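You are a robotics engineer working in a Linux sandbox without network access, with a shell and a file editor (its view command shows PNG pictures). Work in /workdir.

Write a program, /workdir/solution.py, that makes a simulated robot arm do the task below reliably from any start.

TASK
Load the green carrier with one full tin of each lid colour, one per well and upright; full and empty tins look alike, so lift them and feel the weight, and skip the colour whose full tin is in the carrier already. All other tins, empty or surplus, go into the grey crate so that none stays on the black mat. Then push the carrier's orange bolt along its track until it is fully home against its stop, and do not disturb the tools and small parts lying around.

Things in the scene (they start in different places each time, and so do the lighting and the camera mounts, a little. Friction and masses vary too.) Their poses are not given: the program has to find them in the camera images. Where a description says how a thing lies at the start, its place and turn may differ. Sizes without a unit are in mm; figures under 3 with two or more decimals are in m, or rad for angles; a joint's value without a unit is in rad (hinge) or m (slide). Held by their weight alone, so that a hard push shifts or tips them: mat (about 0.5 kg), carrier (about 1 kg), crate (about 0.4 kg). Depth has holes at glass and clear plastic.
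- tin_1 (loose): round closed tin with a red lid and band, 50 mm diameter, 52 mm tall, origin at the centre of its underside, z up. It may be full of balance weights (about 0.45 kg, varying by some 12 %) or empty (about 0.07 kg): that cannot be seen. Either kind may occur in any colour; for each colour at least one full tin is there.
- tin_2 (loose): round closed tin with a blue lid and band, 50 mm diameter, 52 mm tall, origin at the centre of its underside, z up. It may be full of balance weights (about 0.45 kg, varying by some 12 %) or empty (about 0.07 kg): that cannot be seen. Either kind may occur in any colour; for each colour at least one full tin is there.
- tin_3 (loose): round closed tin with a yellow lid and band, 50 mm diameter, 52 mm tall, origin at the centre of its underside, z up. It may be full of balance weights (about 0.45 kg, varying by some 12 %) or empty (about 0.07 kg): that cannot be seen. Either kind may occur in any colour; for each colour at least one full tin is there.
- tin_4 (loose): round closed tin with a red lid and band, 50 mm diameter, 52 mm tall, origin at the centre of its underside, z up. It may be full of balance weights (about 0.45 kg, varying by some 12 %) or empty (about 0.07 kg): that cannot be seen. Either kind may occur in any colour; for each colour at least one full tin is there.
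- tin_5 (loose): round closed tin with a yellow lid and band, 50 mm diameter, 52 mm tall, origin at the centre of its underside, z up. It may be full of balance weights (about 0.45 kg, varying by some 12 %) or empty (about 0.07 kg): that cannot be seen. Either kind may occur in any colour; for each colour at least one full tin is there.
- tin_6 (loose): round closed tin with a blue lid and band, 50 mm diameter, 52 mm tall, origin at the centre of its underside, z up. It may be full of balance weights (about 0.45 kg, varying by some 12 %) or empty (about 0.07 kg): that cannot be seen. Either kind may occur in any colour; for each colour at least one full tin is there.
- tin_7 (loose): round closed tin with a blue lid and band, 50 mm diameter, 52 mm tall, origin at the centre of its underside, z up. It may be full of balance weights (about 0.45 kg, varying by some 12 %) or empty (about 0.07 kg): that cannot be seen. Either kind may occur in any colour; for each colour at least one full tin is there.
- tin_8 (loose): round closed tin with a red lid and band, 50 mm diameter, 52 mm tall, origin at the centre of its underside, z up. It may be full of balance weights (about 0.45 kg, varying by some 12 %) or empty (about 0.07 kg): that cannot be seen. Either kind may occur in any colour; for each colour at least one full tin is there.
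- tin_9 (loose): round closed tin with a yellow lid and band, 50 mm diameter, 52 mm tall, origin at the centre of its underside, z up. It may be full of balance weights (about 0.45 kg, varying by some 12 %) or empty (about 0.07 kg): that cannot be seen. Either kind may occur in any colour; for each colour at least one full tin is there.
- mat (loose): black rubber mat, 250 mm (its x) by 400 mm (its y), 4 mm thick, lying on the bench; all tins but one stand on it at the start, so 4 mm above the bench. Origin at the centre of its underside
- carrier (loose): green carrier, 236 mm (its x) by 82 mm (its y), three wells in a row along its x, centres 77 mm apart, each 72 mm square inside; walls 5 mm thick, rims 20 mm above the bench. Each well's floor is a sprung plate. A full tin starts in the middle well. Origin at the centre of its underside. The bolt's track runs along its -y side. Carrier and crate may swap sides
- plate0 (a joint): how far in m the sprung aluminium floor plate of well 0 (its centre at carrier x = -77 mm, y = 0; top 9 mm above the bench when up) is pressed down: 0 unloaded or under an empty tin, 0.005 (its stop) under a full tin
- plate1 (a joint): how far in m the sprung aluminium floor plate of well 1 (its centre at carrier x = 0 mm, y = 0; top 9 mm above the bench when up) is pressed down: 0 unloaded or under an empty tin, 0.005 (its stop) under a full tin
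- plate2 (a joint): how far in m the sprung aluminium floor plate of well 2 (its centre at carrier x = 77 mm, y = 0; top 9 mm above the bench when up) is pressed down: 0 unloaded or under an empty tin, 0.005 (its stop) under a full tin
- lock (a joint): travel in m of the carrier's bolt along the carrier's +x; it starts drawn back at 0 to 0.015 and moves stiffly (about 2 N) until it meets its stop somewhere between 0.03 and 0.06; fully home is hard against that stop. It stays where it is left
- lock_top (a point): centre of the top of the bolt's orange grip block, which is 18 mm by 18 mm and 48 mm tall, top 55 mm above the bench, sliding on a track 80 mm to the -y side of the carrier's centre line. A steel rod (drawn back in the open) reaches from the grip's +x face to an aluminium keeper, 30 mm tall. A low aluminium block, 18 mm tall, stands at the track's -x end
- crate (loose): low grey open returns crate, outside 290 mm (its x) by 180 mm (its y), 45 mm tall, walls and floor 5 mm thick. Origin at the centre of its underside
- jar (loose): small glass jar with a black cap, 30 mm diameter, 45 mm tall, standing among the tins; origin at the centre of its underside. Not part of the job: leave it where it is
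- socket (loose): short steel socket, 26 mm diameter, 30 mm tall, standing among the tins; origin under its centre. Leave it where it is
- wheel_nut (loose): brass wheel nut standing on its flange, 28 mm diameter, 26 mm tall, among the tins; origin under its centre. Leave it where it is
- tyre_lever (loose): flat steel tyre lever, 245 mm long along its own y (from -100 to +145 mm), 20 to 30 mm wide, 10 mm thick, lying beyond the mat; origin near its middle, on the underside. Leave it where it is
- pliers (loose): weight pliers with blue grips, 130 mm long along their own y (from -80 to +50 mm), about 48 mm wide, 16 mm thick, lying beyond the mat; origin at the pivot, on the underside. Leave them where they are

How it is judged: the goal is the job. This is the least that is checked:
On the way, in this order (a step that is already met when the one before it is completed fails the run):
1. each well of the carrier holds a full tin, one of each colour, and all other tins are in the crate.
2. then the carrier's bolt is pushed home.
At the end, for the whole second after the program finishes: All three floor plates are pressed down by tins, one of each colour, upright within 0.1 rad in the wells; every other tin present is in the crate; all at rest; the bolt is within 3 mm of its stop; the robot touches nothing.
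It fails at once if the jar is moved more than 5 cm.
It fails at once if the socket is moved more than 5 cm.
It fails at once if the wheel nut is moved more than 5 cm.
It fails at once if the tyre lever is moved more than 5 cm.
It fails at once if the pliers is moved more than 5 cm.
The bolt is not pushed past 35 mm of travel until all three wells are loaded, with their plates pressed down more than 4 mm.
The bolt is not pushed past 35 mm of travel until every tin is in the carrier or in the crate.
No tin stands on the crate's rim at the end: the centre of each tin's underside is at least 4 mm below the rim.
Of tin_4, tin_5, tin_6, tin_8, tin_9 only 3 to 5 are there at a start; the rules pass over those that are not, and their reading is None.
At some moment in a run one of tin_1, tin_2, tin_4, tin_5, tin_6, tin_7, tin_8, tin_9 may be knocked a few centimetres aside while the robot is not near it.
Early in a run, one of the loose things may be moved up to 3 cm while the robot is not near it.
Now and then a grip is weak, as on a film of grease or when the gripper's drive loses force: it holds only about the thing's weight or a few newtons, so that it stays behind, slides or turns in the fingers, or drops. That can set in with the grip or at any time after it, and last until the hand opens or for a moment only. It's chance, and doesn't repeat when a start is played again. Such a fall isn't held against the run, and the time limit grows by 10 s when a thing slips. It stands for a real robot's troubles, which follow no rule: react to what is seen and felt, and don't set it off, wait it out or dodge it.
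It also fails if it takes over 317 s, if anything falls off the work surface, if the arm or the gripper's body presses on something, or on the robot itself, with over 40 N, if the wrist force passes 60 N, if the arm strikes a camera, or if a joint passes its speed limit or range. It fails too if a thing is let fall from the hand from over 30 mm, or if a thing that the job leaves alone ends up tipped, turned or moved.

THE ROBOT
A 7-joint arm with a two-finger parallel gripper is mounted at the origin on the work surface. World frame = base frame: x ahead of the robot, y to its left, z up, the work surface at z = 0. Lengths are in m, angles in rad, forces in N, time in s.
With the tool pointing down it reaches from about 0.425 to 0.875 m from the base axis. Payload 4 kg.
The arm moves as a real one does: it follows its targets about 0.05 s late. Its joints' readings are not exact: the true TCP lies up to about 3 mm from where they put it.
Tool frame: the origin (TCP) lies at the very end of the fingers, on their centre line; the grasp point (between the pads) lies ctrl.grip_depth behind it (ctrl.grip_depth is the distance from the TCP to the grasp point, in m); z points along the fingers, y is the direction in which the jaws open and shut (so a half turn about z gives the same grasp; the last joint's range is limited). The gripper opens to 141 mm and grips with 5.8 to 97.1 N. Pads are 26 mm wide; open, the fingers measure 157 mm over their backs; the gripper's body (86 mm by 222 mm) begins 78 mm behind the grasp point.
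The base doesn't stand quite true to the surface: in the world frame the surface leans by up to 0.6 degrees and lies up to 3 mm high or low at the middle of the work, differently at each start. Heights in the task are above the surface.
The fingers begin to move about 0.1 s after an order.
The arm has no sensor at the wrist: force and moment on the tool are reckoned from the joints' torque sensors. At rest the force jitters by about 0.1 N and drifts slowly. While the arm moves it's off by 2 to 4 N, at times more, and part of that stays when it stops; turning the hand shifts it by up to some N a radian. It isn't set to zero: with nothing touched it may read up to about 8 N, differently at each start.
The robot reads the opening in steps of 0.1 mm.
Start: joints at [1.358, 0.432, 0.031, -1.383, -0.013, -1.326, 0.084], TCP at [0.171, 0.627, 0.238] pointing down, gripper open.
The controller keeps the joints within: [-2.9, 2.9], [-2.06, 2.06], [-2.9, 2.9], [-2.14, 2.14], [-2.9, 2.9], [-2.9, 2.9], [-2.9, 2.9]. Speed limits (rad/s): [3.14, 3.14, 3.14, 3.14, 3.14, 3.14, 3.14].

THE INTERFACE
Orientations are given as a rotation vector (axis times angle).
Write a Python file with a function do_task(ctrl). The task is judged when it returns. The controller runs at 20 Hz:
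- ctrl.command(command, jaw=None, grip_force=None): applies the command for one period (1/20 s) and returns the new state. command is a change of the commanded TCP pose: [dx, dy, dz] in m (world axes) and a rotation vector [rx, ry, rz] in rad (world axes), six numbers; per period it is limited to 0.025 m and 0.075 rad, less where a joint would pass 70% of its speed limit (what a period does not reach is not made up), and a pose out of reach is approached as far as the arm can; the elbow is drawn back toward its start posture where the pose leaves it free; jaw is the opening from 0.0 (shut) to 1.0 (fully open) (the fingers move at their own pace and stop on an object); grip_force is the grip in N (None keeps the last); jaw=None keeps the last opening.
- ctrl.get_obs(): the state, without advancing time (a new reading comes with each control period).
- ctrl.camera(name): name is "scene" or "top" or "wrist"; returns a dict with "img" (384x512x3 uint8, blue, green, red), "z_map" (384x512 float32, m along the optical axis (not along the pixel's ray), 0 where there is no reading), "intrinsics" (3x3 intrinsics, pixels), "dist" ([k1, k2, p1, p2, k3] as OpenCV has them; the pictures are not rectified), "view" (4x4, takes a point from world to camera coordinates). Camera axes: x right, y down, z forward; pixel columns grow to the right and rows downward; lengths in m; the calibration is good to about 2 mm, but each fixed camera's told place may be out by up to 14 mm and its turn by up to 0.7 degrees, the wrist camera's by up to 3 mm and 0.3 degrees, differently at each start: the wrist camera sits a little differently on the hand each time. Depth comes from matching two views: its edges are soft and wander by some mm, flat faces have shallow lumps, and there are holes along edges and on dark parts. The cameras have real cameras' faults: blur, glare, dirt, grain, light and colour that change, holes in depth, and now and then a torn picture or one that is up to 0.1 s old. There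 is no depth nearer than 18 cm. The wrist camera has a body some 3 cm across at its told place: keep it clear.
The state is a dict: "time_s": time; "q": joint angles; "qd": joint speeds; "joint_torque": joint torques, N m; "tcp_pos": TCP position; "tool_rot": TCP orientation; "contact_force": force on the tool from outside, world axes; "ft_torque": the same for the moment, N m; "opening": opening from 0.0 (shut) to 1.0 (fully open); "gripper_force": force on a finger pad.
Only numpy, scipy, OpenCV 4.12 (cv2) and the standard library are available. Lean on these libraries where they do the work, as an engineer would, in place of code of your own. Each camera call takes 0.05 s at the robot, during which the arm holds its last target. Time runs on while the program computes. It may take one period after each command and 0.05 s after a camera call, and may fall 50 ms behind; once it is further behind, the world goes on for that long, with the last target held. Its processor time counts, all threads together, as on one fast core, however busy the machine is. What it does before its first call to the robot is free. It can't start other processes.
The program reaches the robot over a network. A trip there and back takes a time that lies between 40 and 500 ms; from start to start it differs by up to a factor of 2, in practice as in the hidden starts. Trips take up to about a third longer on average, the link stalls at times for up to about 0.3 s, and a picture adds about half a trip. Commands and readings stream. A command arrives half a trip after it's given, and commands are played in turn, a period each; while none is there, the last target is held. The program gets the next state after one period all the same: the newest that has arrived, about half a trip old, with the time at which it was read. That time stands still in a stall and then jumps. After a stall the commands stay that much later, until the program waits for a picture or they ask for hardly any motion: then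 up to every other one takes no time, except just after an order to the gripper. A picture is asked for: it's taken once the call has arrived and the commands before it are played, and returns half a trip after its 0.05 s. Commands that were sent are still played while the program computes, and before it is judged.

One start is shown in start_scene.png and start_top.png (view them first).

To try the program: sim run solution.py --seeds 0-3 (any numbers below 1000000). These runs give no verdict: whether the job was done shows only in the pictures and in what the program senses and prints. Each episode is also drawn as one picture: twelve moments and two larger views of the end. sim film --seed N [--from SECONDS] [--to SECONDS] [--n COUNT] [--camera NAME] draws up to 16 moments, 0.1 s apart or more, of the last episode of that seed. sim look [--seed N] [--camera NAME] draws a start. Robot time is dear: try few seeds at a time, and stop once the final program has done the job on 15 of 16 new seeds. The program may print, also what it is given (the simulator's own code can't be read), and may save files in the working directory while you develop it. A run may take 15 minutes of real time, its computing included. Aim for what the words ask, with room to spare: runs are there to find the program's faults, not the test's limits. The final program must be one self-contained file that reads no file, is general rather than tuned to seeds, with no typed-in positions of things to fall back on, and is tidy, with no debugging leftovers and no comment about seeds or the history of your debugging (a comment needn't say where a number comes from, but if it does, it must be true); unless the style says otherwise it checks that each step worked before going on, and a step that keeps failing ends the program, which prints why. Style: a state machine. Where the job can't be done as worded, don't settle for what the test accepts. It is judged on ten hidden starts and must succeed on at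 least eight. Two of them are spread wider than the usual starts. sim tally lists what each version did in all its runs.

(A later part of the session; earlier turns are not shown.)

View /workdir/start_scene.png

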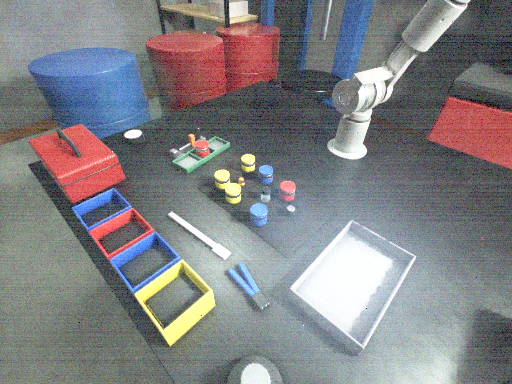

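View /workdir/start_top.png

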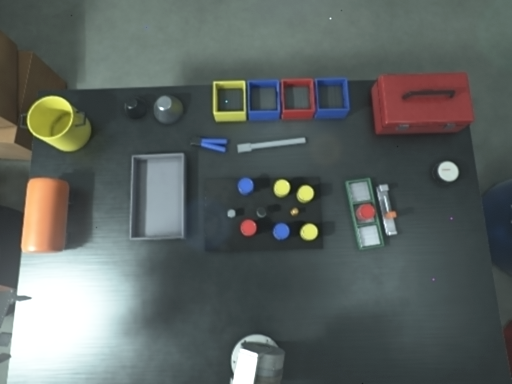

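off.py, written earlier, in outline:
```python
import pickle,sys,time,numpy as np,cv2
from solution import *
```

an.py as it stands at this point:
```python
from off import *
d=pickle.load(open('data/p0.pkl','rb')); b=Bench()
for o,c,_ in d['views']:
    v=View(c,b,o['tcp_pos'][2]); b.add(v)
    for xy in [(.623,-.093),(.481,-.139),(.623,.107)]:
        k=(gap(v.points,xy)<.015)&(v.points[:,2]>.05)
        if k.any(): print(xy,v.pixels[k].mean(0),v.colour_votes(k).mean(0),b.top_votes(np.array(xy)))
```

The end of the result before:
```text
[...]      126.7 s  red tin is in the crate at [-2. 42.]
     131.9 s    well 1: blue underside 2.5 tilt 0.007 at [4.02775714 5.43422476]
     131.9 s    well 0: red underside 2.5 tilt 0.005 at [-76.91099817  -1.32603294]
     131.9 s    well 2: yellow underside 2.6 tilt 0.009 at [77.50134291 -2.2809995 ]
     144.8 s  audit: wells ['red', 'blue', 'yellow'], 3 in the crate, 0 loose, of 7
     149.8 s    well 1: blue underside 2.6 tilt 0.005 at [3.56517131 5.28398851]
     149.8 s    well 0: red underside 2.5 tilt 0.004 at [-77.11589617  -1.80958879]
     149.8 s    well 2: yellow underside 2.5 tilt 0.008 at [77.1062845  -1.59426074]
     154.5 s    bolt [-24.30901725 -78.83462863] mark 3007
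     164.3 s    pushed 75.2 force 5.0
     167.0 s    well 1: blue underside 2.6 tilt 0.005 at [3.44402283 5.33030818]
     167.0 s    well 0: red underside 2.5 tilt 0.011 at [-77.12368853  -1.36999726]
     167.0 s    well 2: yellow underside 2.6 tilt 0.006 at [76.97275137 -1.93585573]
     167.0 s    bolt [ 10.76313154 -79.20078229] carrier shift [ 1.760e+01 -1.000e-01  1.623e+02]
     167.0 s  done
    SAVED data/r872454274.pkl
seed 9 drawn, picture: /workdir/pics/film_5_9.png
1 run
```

```bash
cd /workdir; wc -l solution.py; ls -la data; cat > an.py <<'E'
from off import *
np.set_printoptions(precision=2,suppress=True,linewidth=200)
d=pickle.load(open('data/s9.pkl','rb')); L=d['log']
cv2.imwrite('pics/a.png',cv2.resize(col(d['height']),None,fx=1.5,fy=1.5))
for o in L:
    if 21.2<o['time_s']<23.5: print('%.2f'%o['time_s'],(o['tcp_pos']-o['cmd'])*1000,o['qd']*100)
for o in L[::2]:
    if 153.5<o['time_s']<165: print('%.2f'%o['time_s'],o['tcp_pos']*1000,(o['tcp_pos']-o['cmd'])*1000,o['contact_force'],o['ft_torque'])
E
python3 an.py
```

View /workdir/pics/a.png

View /workdir/pics/film_5_9.png

```text
1073 solution.py
total 163952
drwxr-xr-x 2 agent agent     4096 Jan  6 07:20 .
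drwxr-xr-x 4 agent agent     4096 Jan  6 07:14 ..
-rw-r--r-- 1 agent agent     8875 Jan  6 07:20 out0.txt
-rw-r--r-- 1 agent agent     4267 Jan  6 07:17 out9.txt
-rw-r--r-- 1 agent agent 18011913 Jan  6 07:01 p0.pkl
-rw-r--r-- 1 agent agent 18847909 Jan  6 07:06 q11.pkl
-rw-r--r-- 1 agent agent 18860757 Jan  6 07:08 q2.pkl
-rw-r--r-- 1 agent agent 67108864 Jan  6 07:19 s0.pkl
-rw-r--r-- 1 agent agent 45019421 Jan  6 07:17 s9.pkl
21.21 [-3.81 -0.41  8.56] [ 1.43 17.01 -3.58  0.37  0.03 19.54 -4.26]
21.26 [-3.09 -0.21  8.69] [ 1.07 18.31 -3.38  0.03 -0.02 20.12 -4.57]
21.31 [-2.2   0.05  8.05] [ 0.99 17.97 -3.25  0.01  0.52 19.81 -4.33]
21.36 [-1.15  0.3   6.74] [ 0.97 16.01 -3.27 -0.5   0.41 18.81 -4.19]
21.41 [0.18 0.56 4.82] [ 1.17 12.82 -3.48 -1.4   0.78 18.33 -3.54]
21.46 [1.48 0.68 2.79] [ 0.99  8.77 -3.36 -0.15  0.84  7.04 -2.86]
21.51 [1.65 0.23 1.17] [ 1.08  4.57 -3.81 -0.94  1.05  2.86 -1.9 ]
21.56 [ 1.59 -0.35  0.37] [ 1.22  1.38 -3.84 -0.32  1.02  0.59 -1.36]
21.61 [ 1.52 -0.93  0.25] [ 1.48  0.17 -3.84  0.17  1.01 -0.03 -1.16]
21.66 [ 1.5  -1.37  0.28] [ 1.85  0.08 -3.69 -0.06  1.06 -0.11 -1.03]
21.71 [ 1.41 -1.69  0.27] [ 2.3   0.26 -3.52  0.06  1.08 -0.02 -1.04]
21.76 [ 1.28 -1.88  0.21] [ 2.61  0.47 -3.55 -0.02  1.11  0.08 -0.99]
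21.81 [ 1.09 -1.89  0.13] [ 4.44  0.39 -3.51 -0.01  1.   -0.08 -1.06]
21.86 [ 0.78 -1.45  0.03] [ 4.58  0.54 -3.02  0.06  1.21  0.05 -1.03]
21.91 [ 0.49 -1.07 -0.09] [ 4.28  0.59 -3.14 -0.16  1.    0.05 -0.94]
21.96 [ 0.24 -0.79 -0.2 ] [ 3.99  0.54 -3.22  0.02  0.91 -0.03 -1.02]
22.01 [-0.   -0.6  -0.33] [ 3.64  0.69 -3.27  0.12  0.91 -0.01 -0.95]
22.06 [-0.22 -0.46 -0.44] [ 3.45  0.49 -3.07 -0.07  0.99 -0.06 -1.05]
22.11 [-0.42 -0.37 -0.55] [ 3.34  0.49 -3.17 -0.01  0.91  0.02 -0.88]
22.16 [-0.61 -0.32 -0.66] [ 2.94  0.6  -3.03  0.09  0.9   0.04 -0.94]
22.21 [-0.84 -0.33 -0.76] [ 2.88  0.52 -3.03 -0.13  0.76 -0.85 -0.94]
22.26 [-1.14 -0.39 -0.86] [ 2.55  0.53 -2.97  0.07  0.84 -0.4  -0.94]
22.31 [-1.35 -0.44 -0.94] [ 2.52  0.66 -2.95  0.59  0.94 -1.23 -0.83]
22.36 [-1.39 -0.45 -0.86] [ 2.55  0.44 -2.81  1.23  0.78 -0.72 -0.76]
22.41 [-1.17 -0.37 -0.7 ] [ 2.39  0.57 -2.77  1.42  0.72 -0.01 -0.88]
22.46 [-0.9  -0.27 -0.54] [ 2.36  0.41 -2.71  1.36  0.83 -0.   -0.75]
22.51 [-0.68 -0.18 -0.4 ] [ 2.2   0.46 -2.71  1.06  0.83  0.05 -0.88]
22.56 [-0.52 -0.14 -0.31] [ 2.19  0.37 -2.51  0.84  0.64  0.04 -0.77]
22.61 [-0.38 -0.09 -0.23] [ 2.18  0.37 -2.69  0.82  0.72  0.03 -0.78]
22.66 [-0.28 -0.07 -0.17] [ 2.13  0.45 -2.48  0.8   0.89 -0.02 -0.75]
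22.71 [-0.19 -0.04 -0.13] [ 2.02  0.38 -2.64  0.7   0.66  0.06 -0.75]
22.76 [-0.14 -0.03 -0.1 ] [ 2.06  0.48 -2.41  0.48  0.73  0.09 -0.69]
22.81 [-0.1  -0.03 -0.07] [ 2.05  0.32 -2.42  0.45  0.83 -0.06 -0.79]
22.86 [-0.06 -0.02 -0.05] [ 1.97  0.41 -2.4   0.47  0.6   0.01 -0.64]
22.91 [-0.03 -0.01 -0.04] [ 1.9   0.44 -2.34  0.47  0.74 -0.04 -0.74]
22.96 [-0.01 -0.01 -0.03] [ 1.95  0.36 -2.24  0.53  0.65 -0.01 -0.6 ]
23.01 [ 0.02 -0.   -0.02] [ 1.86  0.41 -2.31  0.34  0.73  0.13 -0.69]
23.06 [-0.   -0.01 -0.01] [ 2.04  0.42 -2.2   0.55  0.69 -0.91 -0.65]
23.11 [-0.08 -0.05 -0.01] [ 1.81  0.48 -2.2   0.41  0.67 -0.19 -0.58]
23.16 [-0.08 -0.04 -0.02] [ 1.79  0.35 -2.14  0.47  0.65  0.11 -0.65]
23.21 [-0.07 -0.04 -0.01] [ 1.81  0.37 -2.21  0.33  0.52  0.04 -0.66]
23.26 [-0.05 -0.03 -0.01] [ 1.74  0.24 -2.03  0.29  0.56  0.08 -0.64]
23.31 [-0.04 -0.03 -0.  ] [ 1.8   0.36 -2.07  0.4   0.71  0.09 -0.62]
23.36 [-0.04 -0.02 -0.  ] [ 1.63  0.36 -2.07  0.38  0.63 -0.01 -0.63]
23.41 [-0.04 -0.02 -0.01] [ 1.58  0.36 -2.01  0.38  0.58  0.09 -0.54]
23.46 [-0.03 -0.02 -0.  ] [ 1.71  0.41 -1.94  0.2   0.61  0.03 -0.41]
153.53 [ 452.62 -430.84   92.61] [ 0.3  -0.19  9.53] [-3.02 -1.35 -1.46] [-0.08 -0.3   0.3 ]
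153.63 [ 452.43 -430.7    82.76] [ 0.11 -0.06  9.19] [-1.19 -4.19 -0.47] [ 0.08 -0.16  0.41]
153.73 [ 452.33 -430.63   72.74] [0.01 0.02 8.51] [-2.21 -3.61 -1.34] [ 0.01 -0.26  0.42]
153.83 [ 452.26 -430.57   63.2 ] [-0.07  0.08  7.42] [-3.37 -2.58 -2.4 ] [-0.08 -0.37  0.42]
153.93 [ 452.22 -430.55   54.75] [-0.11  0.1   5.97] [-2.34 -2.81 -1.07] [ 0.01 -0.23  0.38]
154.03 [ 452.21 -430.55   47.93] [-0.11  0.09  4.28] [-2.86 -3.26 -2.13] [-0.03 -0.32  0.43]
154.13 [ 452.23 -430.56   43.05] [-0.1   0.08  2.53] [-3.72 -3.1  -2.17] [-0.04 -0.36  0.48]
154.23 [ 452.26 -430.6    40.21] [-0.06  0.04  1.03] [-2.21 -2.86 -2.01] [-0.04 -0.3   0.38]
154.33 [ 452.32 -430.66   39.11] [-0.01 -0.02  0.15] [-2.72 -2.93 -1.82] [-0.02 -0.29  0.42]
154.43 [ 452.38 -430.73   38.98] [ 0.06 -0.09  0.02] [-2.65 -2.98 -1.45] [-0.03 -0.31  0.41]
154.53 [ 452.36 -430.69   38.87] [-0.37 -0.08 -0.09] [-2.56 -3.23 -1.78] [-0.02 -0.32  0.44]
154.63 [ 452.55 -430.57   38.83] [-0.97 -0.01 -0.13] [-3.44 -2.48 -1.28] [-0.04 -0.29  0.42]
154.73 [ 452.94 -430.15   38.49] [-1.38  0.34 -0.47] [-3.93 -2.69 -1.31] [-0.02 -0.3   0.44]
154.83 [ 453.22 -429.79   38.  ] [-1.89  0.64 -0.96] [-3.55 -2.13 -1.67] [-0.06 -0.33  0.41]
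154.93 [ 453.82 -429.69   37.91] [-2.09  0.68 -1.05] [-3.82 -2.51 -1.45] [-0.05 -0.32  0.41]
155.03 [ 455.   -430.08   38.3 ] [-1.71  0.23 -0.66] [-3.3  -2.36 -2.65] [-0.11 -0.39  0.41]
155.13 [ 456.05 -430.37   38.59] [-1.46 -0.12 -0.37] [-3.93 -2.57 -1.87] [-0.07 -0.39  0.45]
155.23 [ 456.93 -430.54   38.75] [-1.37 -0.36 -0.22] [-3.54 -3.23 -1.47] [-0.03 -0.34  0.47]
155.33 [ 457.8  -430.61   38.85] [-1.3  -0.48 -0.11] [-2.73 -3.62 -2.28] [-0.05 -0.32  0.45]
155.43 [ 458.81 -430.43   38.89] [-1.09 -0.36 -0.07] [-3.36 -2.86 -2.82] [-0.11 -0.43  0.45]
155.53 [ 459.78 -430.24   38.92] [-0.92 -0.23 -0.04] [-4.09 -3.85 -3.26] [-0.09 -0.47  0.54]
155.63 [ 460.68 -430.09   38.93] [-0.81 -0.14 -0.03] [-4.88 -3.13 -3.21] [-0.11 -0.5   0.54]
155.73 [ 461.56 -429.96   38.94] [-0.74 -0.08 -0.02] [-4.53 -2.73 -3.87] [-0.17 -0.54  0.49]
155.83 [ 462.   -429.85   38.96] [-1.09 -0.03  0.  ] [-4.63 -2.74 -3.84] [-0.25 -0.44  0.48]
155.93 [ 462.03 -429.82   38.99] [-1.86 -0.06  0.03] [-5.07 -3.56 -4.15] [-0.4  -0.33  0.46]
156.03 [ 462.12 -429.79   38.97] [-2.57 -0.09  0.01] [-5.86 -2.77 -3.57] [-0.37 -0.1   0.41]
156.13 [ 463.19 -429.72   38.97] [-2.3  -0.08  0.01] [-5.73 -3.58 -3.65] [-0.38 -0.12  0.46]
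156.23 [ 464.42 -429.62   38.96] [-1.87 -0.05 -0.  ] [-5.88 -3.37 -3.36] [-0.38 -0.07  0.44]
156.33 [ 465.61 -429.54   38.95] [-1.47 -0.02 -0.02] [-5.32 -3.51 -3.47] [-0.38 -0.06  0.45]
156.43 [ 466.75 -429.45   38.92] [-1.13  0.01 -0.04] [-5.86 -3.21 -3.05] [-0.33 -0.05  0.44]
156.53 [ 467.85 -429.39   38.92] [-0.82  0.01 -0.05] [-6.31 -4.32 -2.81] [-0.24 -0.04  0.57]
156.63 [ 468.86 -429.3    38.91] [-0.62  0.03 -0.05] [-5.29 -4.49 -2.71] [-0.23  0.    0.54]
156.73 [ 469.58 -429.25   38.9 ] [-0.69  0.02 -0.06] [-6.42 -4.25 -3.31] [-0.25 -0.04  0.54]
156.83 [ 470.37 -429.2    38.91] [-0.7   0.01 -0.06] [-6.23 -4.92 -3.41] [-0.24 -0.06  0.59]
156.93 [ 471.13 -429.13   38.9 ] [-0.73  0.02 -0.07] [-5.65 -4.04 -2.72] [-0.21  0.02  0.51]
157.03 [ 471.93 -429.08   38.9 ] [-0.73  0.01 -0.06] [-5.99 -3.47 -2.45] [-0.21  0.03  0.49]
157.13 [ 472.72 -429.02   38.9 ] [-0.74  0.01 -0.06] [-5.64 -2.99 -3.85] [-0.29 -0.05  0.45]
157.23 [ 473.51 -428.95   38.9 ] [-0.75  0.02 -0.06] [-5.44 -2.85 -3.37] [-0.27 -0.02  0.42]
157.33 [ 474.31 -428.89   38.89] [-0.74  0.02 -0.07] [-5.65 -1.74 -2.73] [-0.26  0.04  0.37]
157.43 [ 475.11 -428.84   38.89] [-0.75  0.01 -0.07] [-5.96 -2.25 -2.21] [-0.2   0.09  0.39]
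157.53 [ 475.91 -428.77   38.89] [-0.75  0.01 -0.07] [-6.3  -3.48 -1.47] [-0.12  0.14  0.52]
157.63 [ 476.71 -428.71   38.89] [-0.74  0.02 -0.07] [-5.2  -2.98 -1.48] [-0.14  0.18  0.41]
157.73 [ 477.5  -428.65   38.89] [-0.75  0.01 -0.07] [-4.98 -3.35 -1.88] [-0.13  0.17  0.42]
157.83 [ 478.29 -428.59   38.89] [-0.75  0.01 -0.07] [-4.37 -2.79 -1.32] [-0.12  0.23  0.36]
157.93 [ 479.1  -428.52   38.89] [-0.75  0.02 -0.07] [-4.37 -2.45 -1.62] [-0.14  0.22  0.33]
158.03 [ 479.89 -428.46   38.89] [-0.76  0.01 -0.08] [-3.9  -2.09 -1.8 ] [-0.15  0.24  0.27]
158.13 [ 480.69 -428.4    38.88] [-0.75  0.02 -0.08] [-4.07 -2.32 -1.91] [-0.15  0.22  0.29]
158.23 [ 481.47 -428.34   38.88] [-0.76  0.02 -0.08] [-4.51 -2.87 -2.37] [-0.16  0.18  0.35]
158.33 [ 482.27 -428.29   38.89] [-0.76  0.01 -0.08] [-3.87 -3.27 -1.49] [-0.08  0.28  0.35]
158.43 [ 483.07 -428.22   38.88] [-0.76  0.02 -0.08] [-4.09 -2.64 -2.31] [-0.15  0.21  0.33]
158.53 [ 483.87 -428.17   38.88] [-0.76  0.01 -0.08] [-3.68 -2.89 -2.9 ] [-0.14  0.22  0.31]
158.63 [ 484.68 -428.1    38.89] [-0.75  0.01 -0.07] [-4.29 -3.09 -3.13] [-0.15  0.18  0.35]
158.73 [ 485.46 -428.05   38.88] [-0.77  0.01 -0.08] [-4.39 -4.13 -3.32] [-0.15  0.15  0.44]
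158.83 [ 486.27 -427.98   38.88] [-0.76  0.01 -0.08] [-4.46 -4.14 -3.53] [-0.14  0.16  0.47]
158.93 [ 487.06 -427.92   38.89] [-0.76  0.01 -0.08] [-5.26 -4.71 -4.03] [-0.13  0.12  0.55]
159.03 [ 487.86 -427.86   38.88] [-0.76  0.01 -0.08] [-4.6  -4.33 -2.81] [-0.08  0.2   0.48]
159.13 [ 488.65 -427.8    38.88] [-0.76  0.01 -0.08] [-3.74 -3.36 -3.21] [-0.12  0.22  0.38]
159.23 [ 489.44 -427.74   38.88] [-0.77  0.01 -0.08] [-4.21 -2.94 -3.58] [-0.14  0.2   0.37]
159.33 [ 490.24 -427.67   38.87] [-0.77  0.01 -0.09] [-3.94 -3.74 -3.69] [-0.11  0.21  0.41]
159.43 [ 491.05 -427.61   38.88] [-0.76  0.02 -0.08] [-5.05 -3.7  -4.72] [-0.18  0.08  0.48]
159.53 [ 491.84 -427.55   38.88] [-0.76  0.01 -0.08] [-6.14 -3.29 -4.63] [-0.18  0.08  0.5 ]
159.63 [ 492.64 -427.49   38.88] [-0.76  0.01 -0.08] [-6.53 -2.92 -4.84] [-0.2   0.06  0.5 ]
159.73 [ 493.46 -427.43   38.91] [-0.74  0.01 -0.05] [-7.01 -3.   -4.  ] [-0.15  0.06  0.53]
159.83 [ 494.28 -427.36   38.91] [-0.72  0.02 -0.05] [-6.87 -3.34 -4.32] [-0.14  0.07  0.56]
159.93 [ 495.08 -427.3    38.92] [-0.72  0.02 -0.05] [-7.37 -2.52 -4.06] [-0.14  0.08  0.52]
160.03 [ 495.88 -427.24   38.92] [-0.72  0.02 -0.04] [-6.45 -2.88 -3.79] [-0.1   0.14  0.51]
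160.13 [ 496.69 -427.18   38.94] [-0.7   0.02 -0.03] [-6.52 -2.83 -4.01] [-0.12  0.11  0.49]
160.23 [ 497.48 -427.12   38.94] [-0.71  0.01 -0.02] [-5.95 -2.6  -4.43] [-0.14  0.1   0.45]
160.33 [ 498.28 -427.06   38.93] [-0.71  0.02 -0.04] [-5.6  -3.12 -3.88] [-0.09  0.17  0.47]
160.43 [ 498.66 -427.04   38.93] [-1.12 -0.03 -0.04] [-6.88 -2.54 -2.99] [-0.03  0.37  0.46]
160.53 [ 499.08 -427.07   38.92] [-1.5  -0.11 -0.04] [-7.07 -2.81 -2.26] [0.03 0.51 0.48]
160.63 [ 500.24 -427.05   38.92] [-1.14 -0.16 -0.04] [-6.57 -2.68 -3.18] [-0.05  0.41  0.46]
160.73 [ 501.19 -426.99   38.91] [-0.99 -0.16 -0.05] [-7.04 -3.18 -3.55] [-0.06  0.4   0.53]
160.83 [ 502.06 -426.93   38.91] [-0.92 -0.16 -0.05] [-7.82 -2.6  -3.05] [-0.09  0.41  0.53]
160.93 [ 502.94 -426.86   38.91] [-0.84 -0.15 -0.05] [-8.13 -2.55 -3.64] [-0.13  0.36  0.51]
161.03 [ 503.78 -426.77   38.91] [-0.79 -0.12 -0.05] [-7.49 -3.74 -5.  ] [-0.16  0.31  0.56]
161.13 [ 504.6  -426.7    38.91] [-0.77 -0.11 -0.05] [-6.65 -4.07 -5.13] [-0.17  0.29  0.55]
161.23 [ 505.41 -426.6    38.9 ] [-0.75 -0.07 -0.06] [-7.24 -4.92 -5.02] [-0.15  0.28  0.65]
161.33 [ 506.22 -426.51   38.9 ] [-0.74 -0.04 -0.06] [-6.65 -3.92 -5.72] [-0.2   0.27  0.55]
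161.43 [ 507.03 -426.43   38.9 ] [-0.73 -0.02 -0.06] [-5.72 -3.71 -5.35] [-0.19  0.34  0.46]
161.53 [ 507.84 -426.34   38.91] [-0.72  0.01 -0.05] [-4.95 -3.73 -6.06] [-0.2   0.3   0.42]
161.63 [ 508.65 -426.26   38.91] [-0.7   0.02 -0.05] [-5.1  -3.62 -4.93] [-0.14  0.38  0.44]
161.73 [ 509.44 -426.19   38.91] [-0.72  0.04 -0.06] [-6.28 -2.85 -4.27] [-0.13  0.38  0.45]
161.83 [ 510.23 -426.12   38.9 ] [-0.72  0.04 -0.06] [-6.52 -2.42 -4.58] [-0.15  0.35  0.45]
161.93 [ 511.04 -426.07   38.91] [-0.71  0.03 -0.05] [-7.81 -1.88 -5.26] [-0.19  0.26  0.48]
162.03 [ 511.84 -426.01   38.91] [-0.71  0.03 -0.05] [-7.15 -1.48 -4.92] [-0.17  0.32  0.43]
162.13 [ 512.64 -425.94   38.91] [-0.71  0.04 -0.06] [-7.18 -1.39 -4.73] [-0.15  0.34  0.41]
162.23 [ 513.44 -425.9    38.92] [-0.71  0.02 -0.04] [-7.33 -1.83 -5.18] [-0.17  0.3   0.44]
162.33 [ 514.22 -425.83   38.9 ] [-0.72  0.02 -0.06] [-6.46 -2.   -4.53] [-0.14  0.37  0.4 ]
162.43 [ 515.02 -425.79   38.92] [-0.72  0.   -0.04] [-6.59 -2.09 -4.99] [-0.13  0.34  0.43]
162.53 [ 515.82 -425.74   38.91] [-0.72 -0.   -0.05] [-6.94 -2.66 -4.65] [-0.1   0.36  0.48]
162.63 [ 516.62 -425.67   38.91] [-0.71 -0.   -0.05] [-7.29 -2.29 -5.  ] [-0.12  0.34  0.5 ]
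162.73 [ 517.41 -425.63   38.91] [-0.72 -0.01 -0.05] [-6.72 -2.75 -4.88] [-0.09  0.35  0.51]
162.83 [ 518.21 -425.57   38.93] [-0.72 -0.02 -0.03] [-6.78 -2.6  -4.3 ] [-0.06  0.39  0.48]
162.93 [ 519.01 -425.52   38.93] [-0.72 -0.03 -0.03] [-6.34 -2.52 -3.31] [-0.03  0.47  0.44]
163.03 [ 519.8  -425.46   38.93] [-0.72 -0.03 -0.03] [-6.66 -2.78 -4.24] [-0.06  0.4   0.48]
163.13 [ 520.61 -425.42   38.96] [-0.71 -0.05 -0.  ] [-6.76 -3.58 -4.52] [-0.04  0.36  0.57]
163.23 [ 521.41 -425.36   38.95] [-0.71 -0.05 -0.01] [-6.53 -3.41 -3.78] [-0.01  0.43  0.53]
163.33 [ 522.21 -425.3    38.95] [-0.71 -0.05 -0.01] [-6.34 -3.29 -4.24] [-0.04  0.43  0.51]
163.43 [ 523.01 -425.23   38.95] [-0.71 -0.05 -0.01] [-6.05 -3.45 -4.64] [-0.05  0.41  0.5 ]
163.53 [ 523.8  -425.18   38.95] [-0.71 -0.05 -0.01] [-6.45 -3.78 -4.61] [-0.05  0.38  0.54]
163.63 [ 524.59 -425.11   38.94] [-0.72 -0.05 -0.02] [-6.55 -3.84 -4.91] [-0.04  0.37  0.57]
163.73 [ 525.41 -425.05   38.96] [-0.7  -0.05 -0.  ] [-6.38 -3.21 -4.4 ] [-0.06  0.39  0.49]
163.83 [ 526.2  -424.99   38.96] [-0.71 -0.05 -0.  ] [-6.69 -3.76 -4.96] [-0.07  0.32  0.58]
163.93 [ 526.99 -424.93   38.95] [-0.31 -0.02 -0.01] [-7.01 -3.25 -4.98] [-0.07  0.35  0.53]
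164.03 [ 527.53 -424.92   39.04] [ 0.23 -0.01  0.08] [-7.26 -2.58 -4.92] [-0.11  0.26  0.52]
164.13 [ 527.53 -424.91   39.03] [0.22 0.   0.07] [-7.79 -2.49 -4.56] [-0.11  0.27  0.53]
164.23 [ 527.53 -424.91   39.02] [0.22 0.   0.06] [-7.77 -2.37 -4.8 ] [-0.13  0.28  0.52]
164.33 [ 527.53 -424.91   39.03] [0.29 0.   0.07] [-7.79 -1.97 -4.76] [-0.1   0.29  0.51]
164.43 [ 527.54 -424.92   39.04] [1.52 0.09 0.08] [-8.03 -1.96 -4.68] [-0.1   0.29  0.51]
164.53 [ 527.53 -424.93   39.02] [4.37 0.3  0.06] [-7.29 -1.83 -4.37] [-0.07  0.18  0.5 ]
164.63 [ 527.25 -425.48   38.25] [ 7.36  0.   -0.71] [-3.51 -3.28 -3.11] [-0.09 -0.44  0.49]
164.73 [ 523.84 -425.1    37.93] [ 6.06  0.54 -1.03] [-3.37 -4.12 -2.07] [-0.   -0.37  0.56]
164.83 [ 519.4  -424.17   38.09] [ 2.07  1.51 -0.87] [-3.45 -4.17 -1.51] [ 0.01 -0.28  0.51]
164.93 [ 518.29 -424.68   38.47] [ 0.96  0.99 -1.83] [-2.75 -3.89 -2.07] [-0.03 -0.33  0.49]
```

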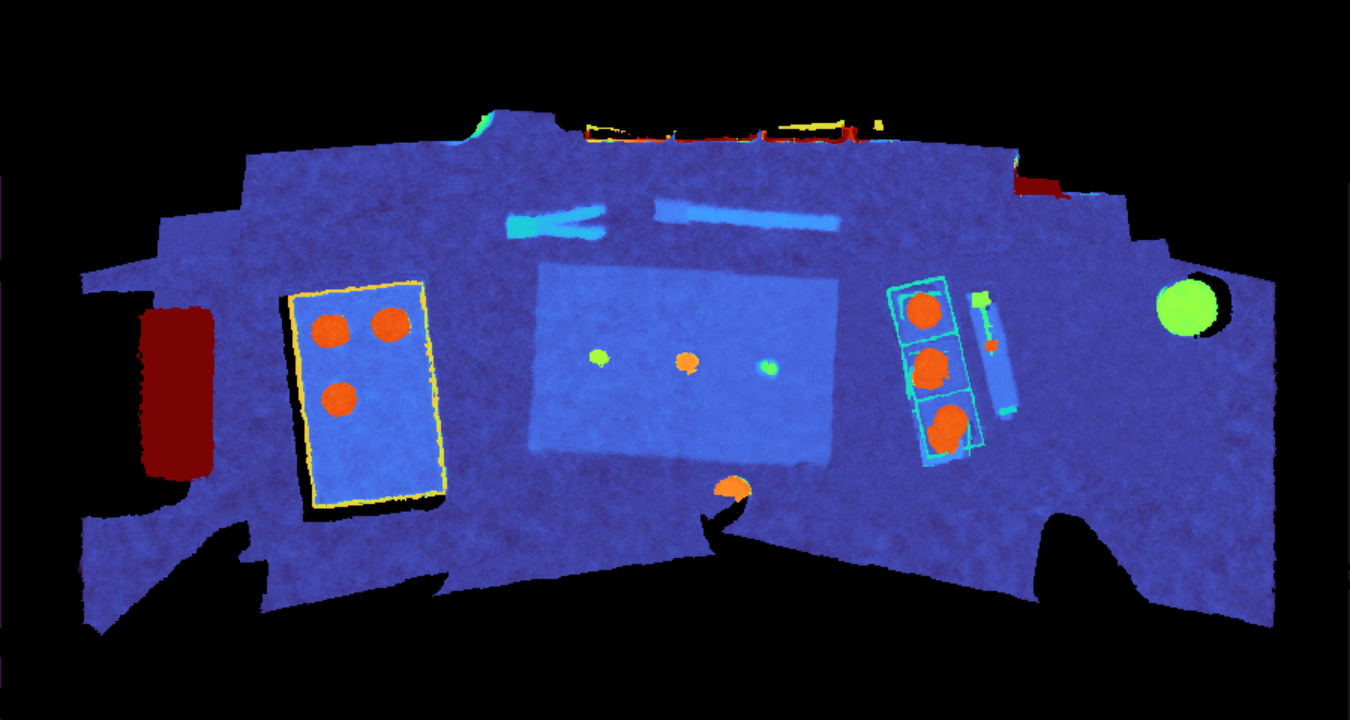

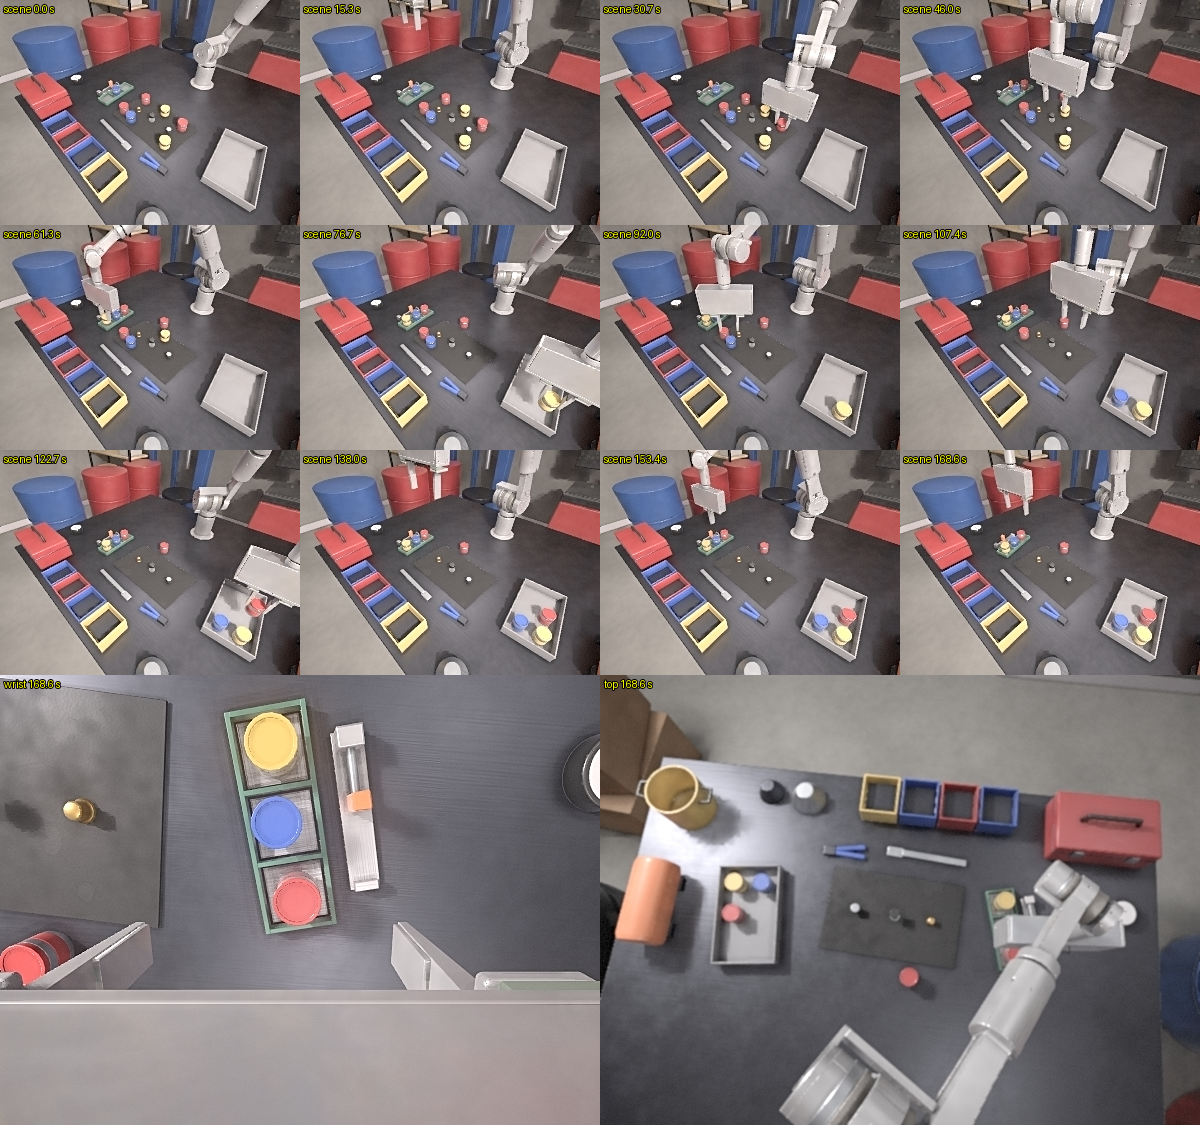

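```bash
cd /workdir; cat > an.py <<'E'
from off import *
np.set_printoptions(precision=2,suppress=True,linewidth=200)
d=pickle.load(open('data/s9.pkl','rb')); L=d['log']
b=Bench(); 
for n,i,o,f in d['frames']:
    if n!='wrist': continue
    v=View(f,b,o['cmd'][2]); b.add(v)
    print('%.1f'%o['time_s'],o['cmd'],[ (x.xy*1000).round().tolist() for x in b.blobs() if x.xy[0]<.47 and -.2<x.xy[1]<-.03])
    if 149<o['time_s']<150: cv2.imwrite('pics/b.png',cv2.resize(col(b.height[150:310,180:340],0,.04),None,fx=5,fy=5,interpolation=0))
W=np.array([np.r_[o['contact_force'],o['ft_torque']] for o in L]); T=np.array([o['time_s'] for o in L])
free=np.array([not o['hold'] and abs(o['qd']).max()>.04 for o in L])&(T<153)
C=np.cov(W[free].T); print(np.sqrt(np.linalg.eigvalsh(C)))
dd=np.r_[heading(.079),0]; s=np.r_[-dd,np.cross([0,0,-.22],-dd)]
w=np.linalg.solve(C+np.diag([.01]*3+[1e-4]*3),s); w/=w@s; print(w,np.sqrt(w@C@w))
for k in np.flatnonzero((T>154.2)&(T<162.5))[::2]:
    o=L[k]; print('%.2f'%o['time_s'],'%.2f'%((o['tcp_pos']-o['cmd'])[0]*1000),'%.2f'%(W[k]@w),o['joint_torque'])
r=np.array([np.hypot(*o['tcp_pos'][:2]) for o in L]); q=np.array([o['q'] for o in L]); k=q[:,3].argmin(); print(r[k],L[k]['tcp_pos'],q[k])
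E
python3 an.py; sim film --seed 9 --from 14 --to 62 --n 16 --camera top
```

```text
4.1 [0.46 0.36 0.39] []
7.6 [0.57 0.13 0.39] []
11.1 [ 0.57 -0.13  0.39] [[439.0, -147.0]]
14.5 [ 0.46 -0.36  0.4 ] [[439.0, -147.0]]
16.4 [ 0.46 -0.35  0.21] [[437.0, -147.0]]
20.7 [0.45 0.13 0.15] [[439.0, -149.0]]
25.5 [0.43 0.13 0.31] [[439.0, -149.0]]
27.2 [0.45 0.13 0.15] [[439.0, -149.0]]
39.4 [ 0.41 -0.36  0.11] [[439.0, -147.0]]
44.3 [ 0.46 -0.35  0.21] []
48.7 [0.59 0.13 0.15] []
59.2 [ 0.56 -0.34  0.11] []
64.3 [ 0.46 -0.35  0.21] []
68.2 [0.43 0.   0.15] []
77.2 [0.57 0.46 0.11] []
85.5 [0.44 0.41 0.26] []
89.9 [ 0.59 -0.09  0.15] []
100.4 [0.48 0.45 0.11] []
105.8 [0.44 0.41 0.26] []
110.5 [ 0.57 -0.17  0.16] []
121.7 [0.48 0.45 0.11] []
126.7 [0.44 0.41 0.26] []
131.9 [ 0.46 -0.35  0.22] []
135.1 [ 0.46 -0.36  0.39] []
137.8 [ 0.57 -0.13  0.39] []
141.3 [0.57 0.13 0.39] []
144.8 [0.46 0.36 0.39] []
149.8 [ 0.46 -0.35  0.22] []
167.0 [ 0.46 -0.35  0.21] []
[0.05 0.05 0.09 1.03 1.12 1.27]
[-0.15 -0.05 -0.26  0.07  3.86 -0.63] 0.209722633400436
154.23 -0.06 -0.40 [  0.52 -28.38   1.42   9.98  -0.93   0.5    0.52]
154.33 -0.01 -0.34 [  0.8  -28.     1.71   9.95  -0.84   0.55   0.59]
154.43 0.06 -0.52 [  0.71 -28.81   1.64   9.77  -0.88   0.5    0.57]
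154.53 -0.37 -0.49 [  0.88 -29.47   1.82   9.87  -0.83   0.54   0.59]
154.63 -0.97 -0.42 [  1.04 -26.65   1.93  11.86  -0.86   0.41   0.55]
154.73 -1.38 -0.37 [  1.58 -27.49   1.98  13.93  -0.85   0.1    0.58]
154.83 -1.89 -0.46 [  1.75 -27.68   1.79  16.71  -0.92  -0.42   0.53]
154.93 -2.09 -0.42 [  2.24 -27.75   1.8   16.74  -0.93  -0.58   0.57]
155.03 -1.71 -0.47 [  2.87 -28.17   1.74  16.74  -0.91  -0.72   0.57]
155.13 -1.46 -0.56 [  3.89 -27.95   2.01  16.84  -0.86  -0.63   0.6 ]
155.23 -1.37 -0.54 [  4.85 -27.83   2.08  16.48  -0.77  -0.66   0.63]
155.33 -1.30 -0.35 [  4.6  -28.15   1.84  16.28  -0.83  -0.78   0.61]
155.43 -1.09 -0.58 [  4.6  -28.59   1.89  16.9   -0.89  -0.77   0.58]
155.53 -0.92 -0.50 [  5.12 -28.74   2.28  16.98  -0.77  -0.77   0.67]
155.63 -0.81 -0.54 [  5.17 -28.76   2.36  17.31  -0.79  -0.67   0.69]
155.73 -0.74 -0.56 [  4.93 -29.16   2.15  17.45  -0.87  -0.76   0.63]
155.83 -1.09 -0.16 [  5.25 -29.15   2.37  17.54  -0.74  -0.73   0.63]
155.93 -1.86 0.45 [  5.63 -29.4    2.68  17.54  -0.55  -0.76   0.61]
156.03 -2.57 1.30 [  5.93 -29.33   2.93  18.2   -0.49  -0.48   0.58]
156.13 -2.30 1.24 [  5.96 -29.44   2.99  17.87  -0.41  -0.33   0.61]
156.23 -1.87 1.34 [  5.95 -29.25   3.    17.95  -0.42  -0.14   0.57]
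156.33 -1.47 1.36 [  5.92 -29.36   2.96  17.81  -0.4   -0.15   0.57]
156.43 -1.13 1.37 [  5.91 -29.09   3.04  17.98  -0.42  -0.14   0.59]
156.53 -0.82 1.37 [  6.5  -29.08   3.49  17.79  -0.24  -0.4    0.72]
156.63 -0.62 1.39 [  6.25 -29.08   3.29  17.51  -0.25  -0.48   0.69]
156.73 -0.69 1.52 [  6.41 -29.39   3.36  17.9   -0.29  -0.45   0.7 ]
156.83 -0.70 1.44 [  6.65 -29.59   3.52  17.89  -0.21  -0.5    0.73]
156.93 -0.73 1.52 [  6.14 -29.17   3.18  17.66  -0.35  -0.42   0.64]
157.03 -0.73 1.51 [  6.13 -29.07   3.2   17.95  -0.37  -0.31   0.63]
157.13 -0.74 1.51 [  5.83 -29.8    2.91  18.29  -0.5   -0.42   0.58]
157.23 -0.75 1.49 [  5.7  -29.7    2.86  18.21  -0.54  -0.39   0.55]
157.33 -0.74 1.55 [  5.4  -29.4    2.7   18.31  -0.59  -0.24   0.51]
157.43 -0.75 1.67 [  5.52 -29.07   2.82  18.12  -0.54  -0.2    0.54]
157.53 -0.75 1.70 [  6.25 -28.72   3.42  17.83  -0.31  -0.14   0.68]
157.63 -0.74 1.76 [  5.61 -28.78   2.89  17.74  -0.45  -0.16   0.57]
157.73 -0.75 1.79 [  5.66 -29.07   2.87  17.65  -0.45  -0.26   0.55]
157.83 -0.75 1.78 [  5.32 -28.85   2.65  17.48  -0.51  -0.23   0.53]
157.93 -0.75 1.86 [  5.11 -28.98   2.49  17.67  -0.58  -0.19   0.49]
158.03 -0.76 1.90 [  4.79 -29.12   2.2   17.68  -0.67  -0.18   0.42]
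158.13 -0.75 1.90 [  4.89 -29.32   2.23  17.68  -0.64  -0.25   0.43]
158.23 -0.76 1.93 [  5.2  -29.59   2.48  17.88  -0.58  -0.27   0.49]
158.33 -0.76 2.01 [  5.21 -29.18   2.47  17.3   -0.5   -0.28   0.51]
158.43 -0.76 1.95 [  5.06 -29.61   2.38  17.82  -0.6   -0.27   0.48]
158.53 -0.76 2.12 [  5.   -29.8    2.24  17.74  -0.67  -0.34   0.44]
158.63 -0.75 2.09 [  5.23 -30.05   2.43  17.96  -0.58  -0.34   0.5 ]
158.73 -0.77 2.02 [  5.71 -30.36   2.79  18.05  -0.44  -0.37   0.58]
158.83 -0.76 2.11 [  5.78 -30.46   2.83  18.03  -0.45  -0.37   0.61]
158.93 -0.76 2.18 [  6.31 -30.62   3.25  18.21  -0.32  -0.37   0.71]
159.03 -0.76 2.13 [  5.91 -30.2    2.98  17.93  -0.38  -0.34   0.62]
159.13 -0.76 2.17 [  5.34 -30.33   2.54  18.08  -0.55  -0.31   0.52]
159.23 -0.77 2.24 [  5.31 -30.5    2.46  18.25  -0.62  -0.29   0.5 ]
159.33 -0.77 2.27 [  5.54 -30.74   2.62  18.07  -0.52  -0.38   0.55]
159.43 -0.76 2.17 [  5.96 -31.38   2.93  18.81  -0.49  -0.37   0.6 ]
159.53 -0.76 2.27 [  6.12 -31.19   3.14  19.15  -0.51  -0.22   0.65]
159.63 -0.76 2.30 [  6.12 -31.27   3.19  19.41  -0.52  -0.15   0.65]
159.73 -0.74 2.16 [  6.26 -31.01   3.34  19.43  -0.5   -0.07   0.69]
159.83 -0.72 2.25 [  6.47 -31.13   3.46  19.38  -0.43  -0.1    0.72]
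159.93 -0.72 2.30 [  6.26 -30.96   3.35  19.64  -0.52   0.05   0.67]
160.03 -0.72 2.32 [  6.13 -30.93   3.19  19.18  -0.48  -0.06   0.64]
160.13 -0.70 2.30 [  6.03 -31.17   3.12  19.34  -0.52  -0.06   0.66]
160.23 -0.71 2.28 [  5.75 -31.38   2.87  19.36  -0.62  -0.13   0.61]
160.33 -0.71 2.37 [  5.78 -31.13   2.91  19.03  -0.58  -0.09   0.62]
160.43 -1.12 3.08 [  6.2  -30.82   3.3   19.46  -0.46   0.22   0.62]
160.53 -1.50 3.45 [  6.37 -30.41   3.5   19.41  -0.36   0.35   0.64]
160.63 -1.14 3.26 [  6.05 -31.06   3.18  19.45  -0.43   0.16   0.61]
160.73 -0.99 3.38 [  6.54 -31.2    3.56  19.53  -0.3    0.17   0.68]
160.83 -0.92 3.34 [  6.57 -31.     3.64  19.83  -0.33   0.3    0.68]
160.93 -0.84 3.38 [  6.58 -31.32   3.64  20.05  -0.35   0.26   0.68]
161.03 -0.79 3.46 [  6.87 -32.     3.71  19.91  -0.27   0.04   0.72]
161.13 -0.77 3.33 [  6.76 -32.35   3.58  19.76  -0.26  -0.08   0.73]
161.23 -0.75 3.32 [  7.28 -32.35   3.99  19.74  -0.14  -0.07   0.8 ]
161.33 -0.74 3.38 [  6.68 -32.66   3.48  19.95  -0.32  -0.08   0.7 ]
161.43 -0.73 3.46 [  6.16 -32.54   3.07  19.62  -0.42  -0.13   0.6 ]
161.53 -0.72 3.42 [  5.9  -33.02   2.78  19.55  -0.5   -0.29   0.57]
161.63 -0.70 3.43 [  6.   -32.42   2.96  19.45  -0.45  -0.12   0.6 ]
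161.73 -0.72 3.38 [  6.07 -32.13   3.12  19.83  -0.47   0.06   0.61]
161.83 -0.72 3.39 [  6.07 -32.29   3.12  20.1   -0.51   0.11   0.61]
161.93 -0.71 3.36 [  6.29 -32.53   3.36  20.79  -0.52   0.23   0.64]
162.03 -0.71 3.39 [  5.86 -32.43   3.03  20.6   -0.63   0.26   0.59]
162.13 -0.71 3.46 [  5.71 -32.37   2.91  20.54  -0.62   0.26   0.56]
162.23 -0.71 3.45 [  5.92 -32.62   3.03  20.69  -0.64   0.23   0.56]
162.33 -0.72 3.43 [  5.66 -32.44   2.84  20.29  -0.64   0.18   0.55]
162.43 -0.72 3.44 [  5.91 -32.67   2.98  20.36  -0.58   0.17   0.59]
0.44338460698987886 [0.44 0.01 0.03] [ 0.22  0.32 -0.12 -2.11  0.06 -0.71  0.05]
picture: /workdir/pics/part_1_9.png
```

View /workdir/pics/part_1_9.png

View /workdir/pics/b.png

```bash
cd /workdir; sim film --seed 9 --from 39 --to 44 --n 16 --camera wrist
```

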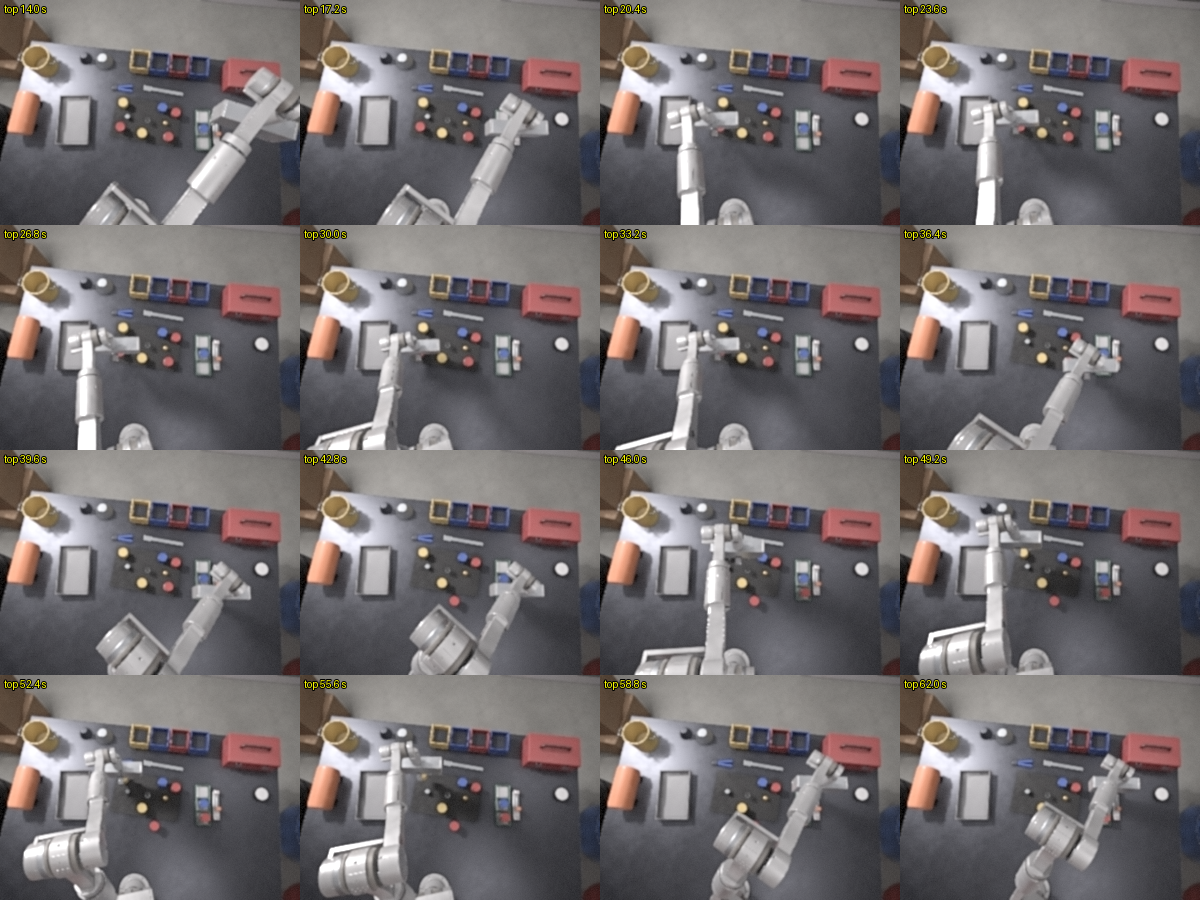

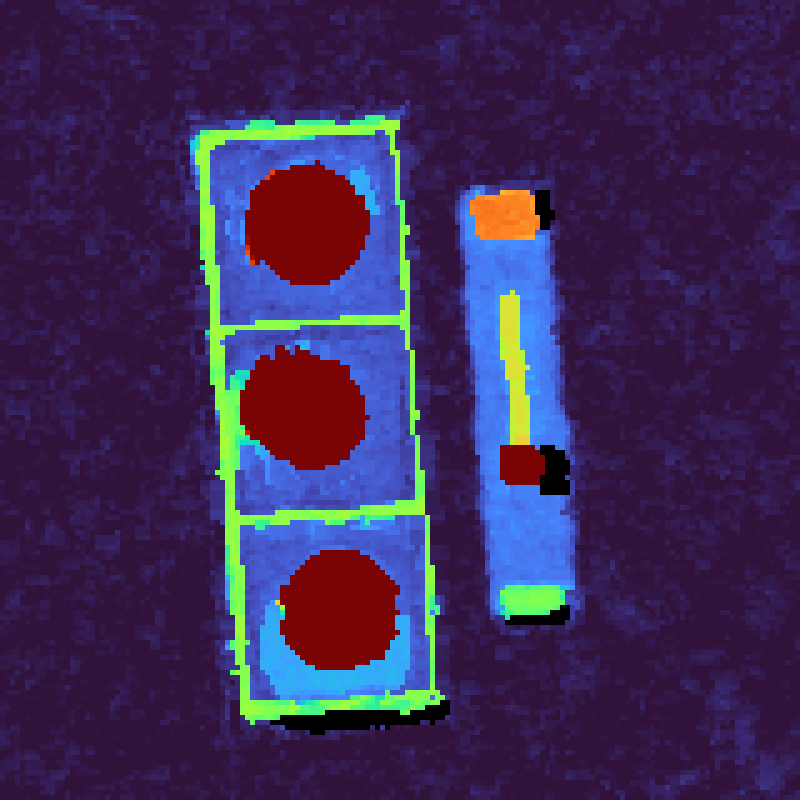

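```text
picture: /workdir/pics/part_2_9.png
```

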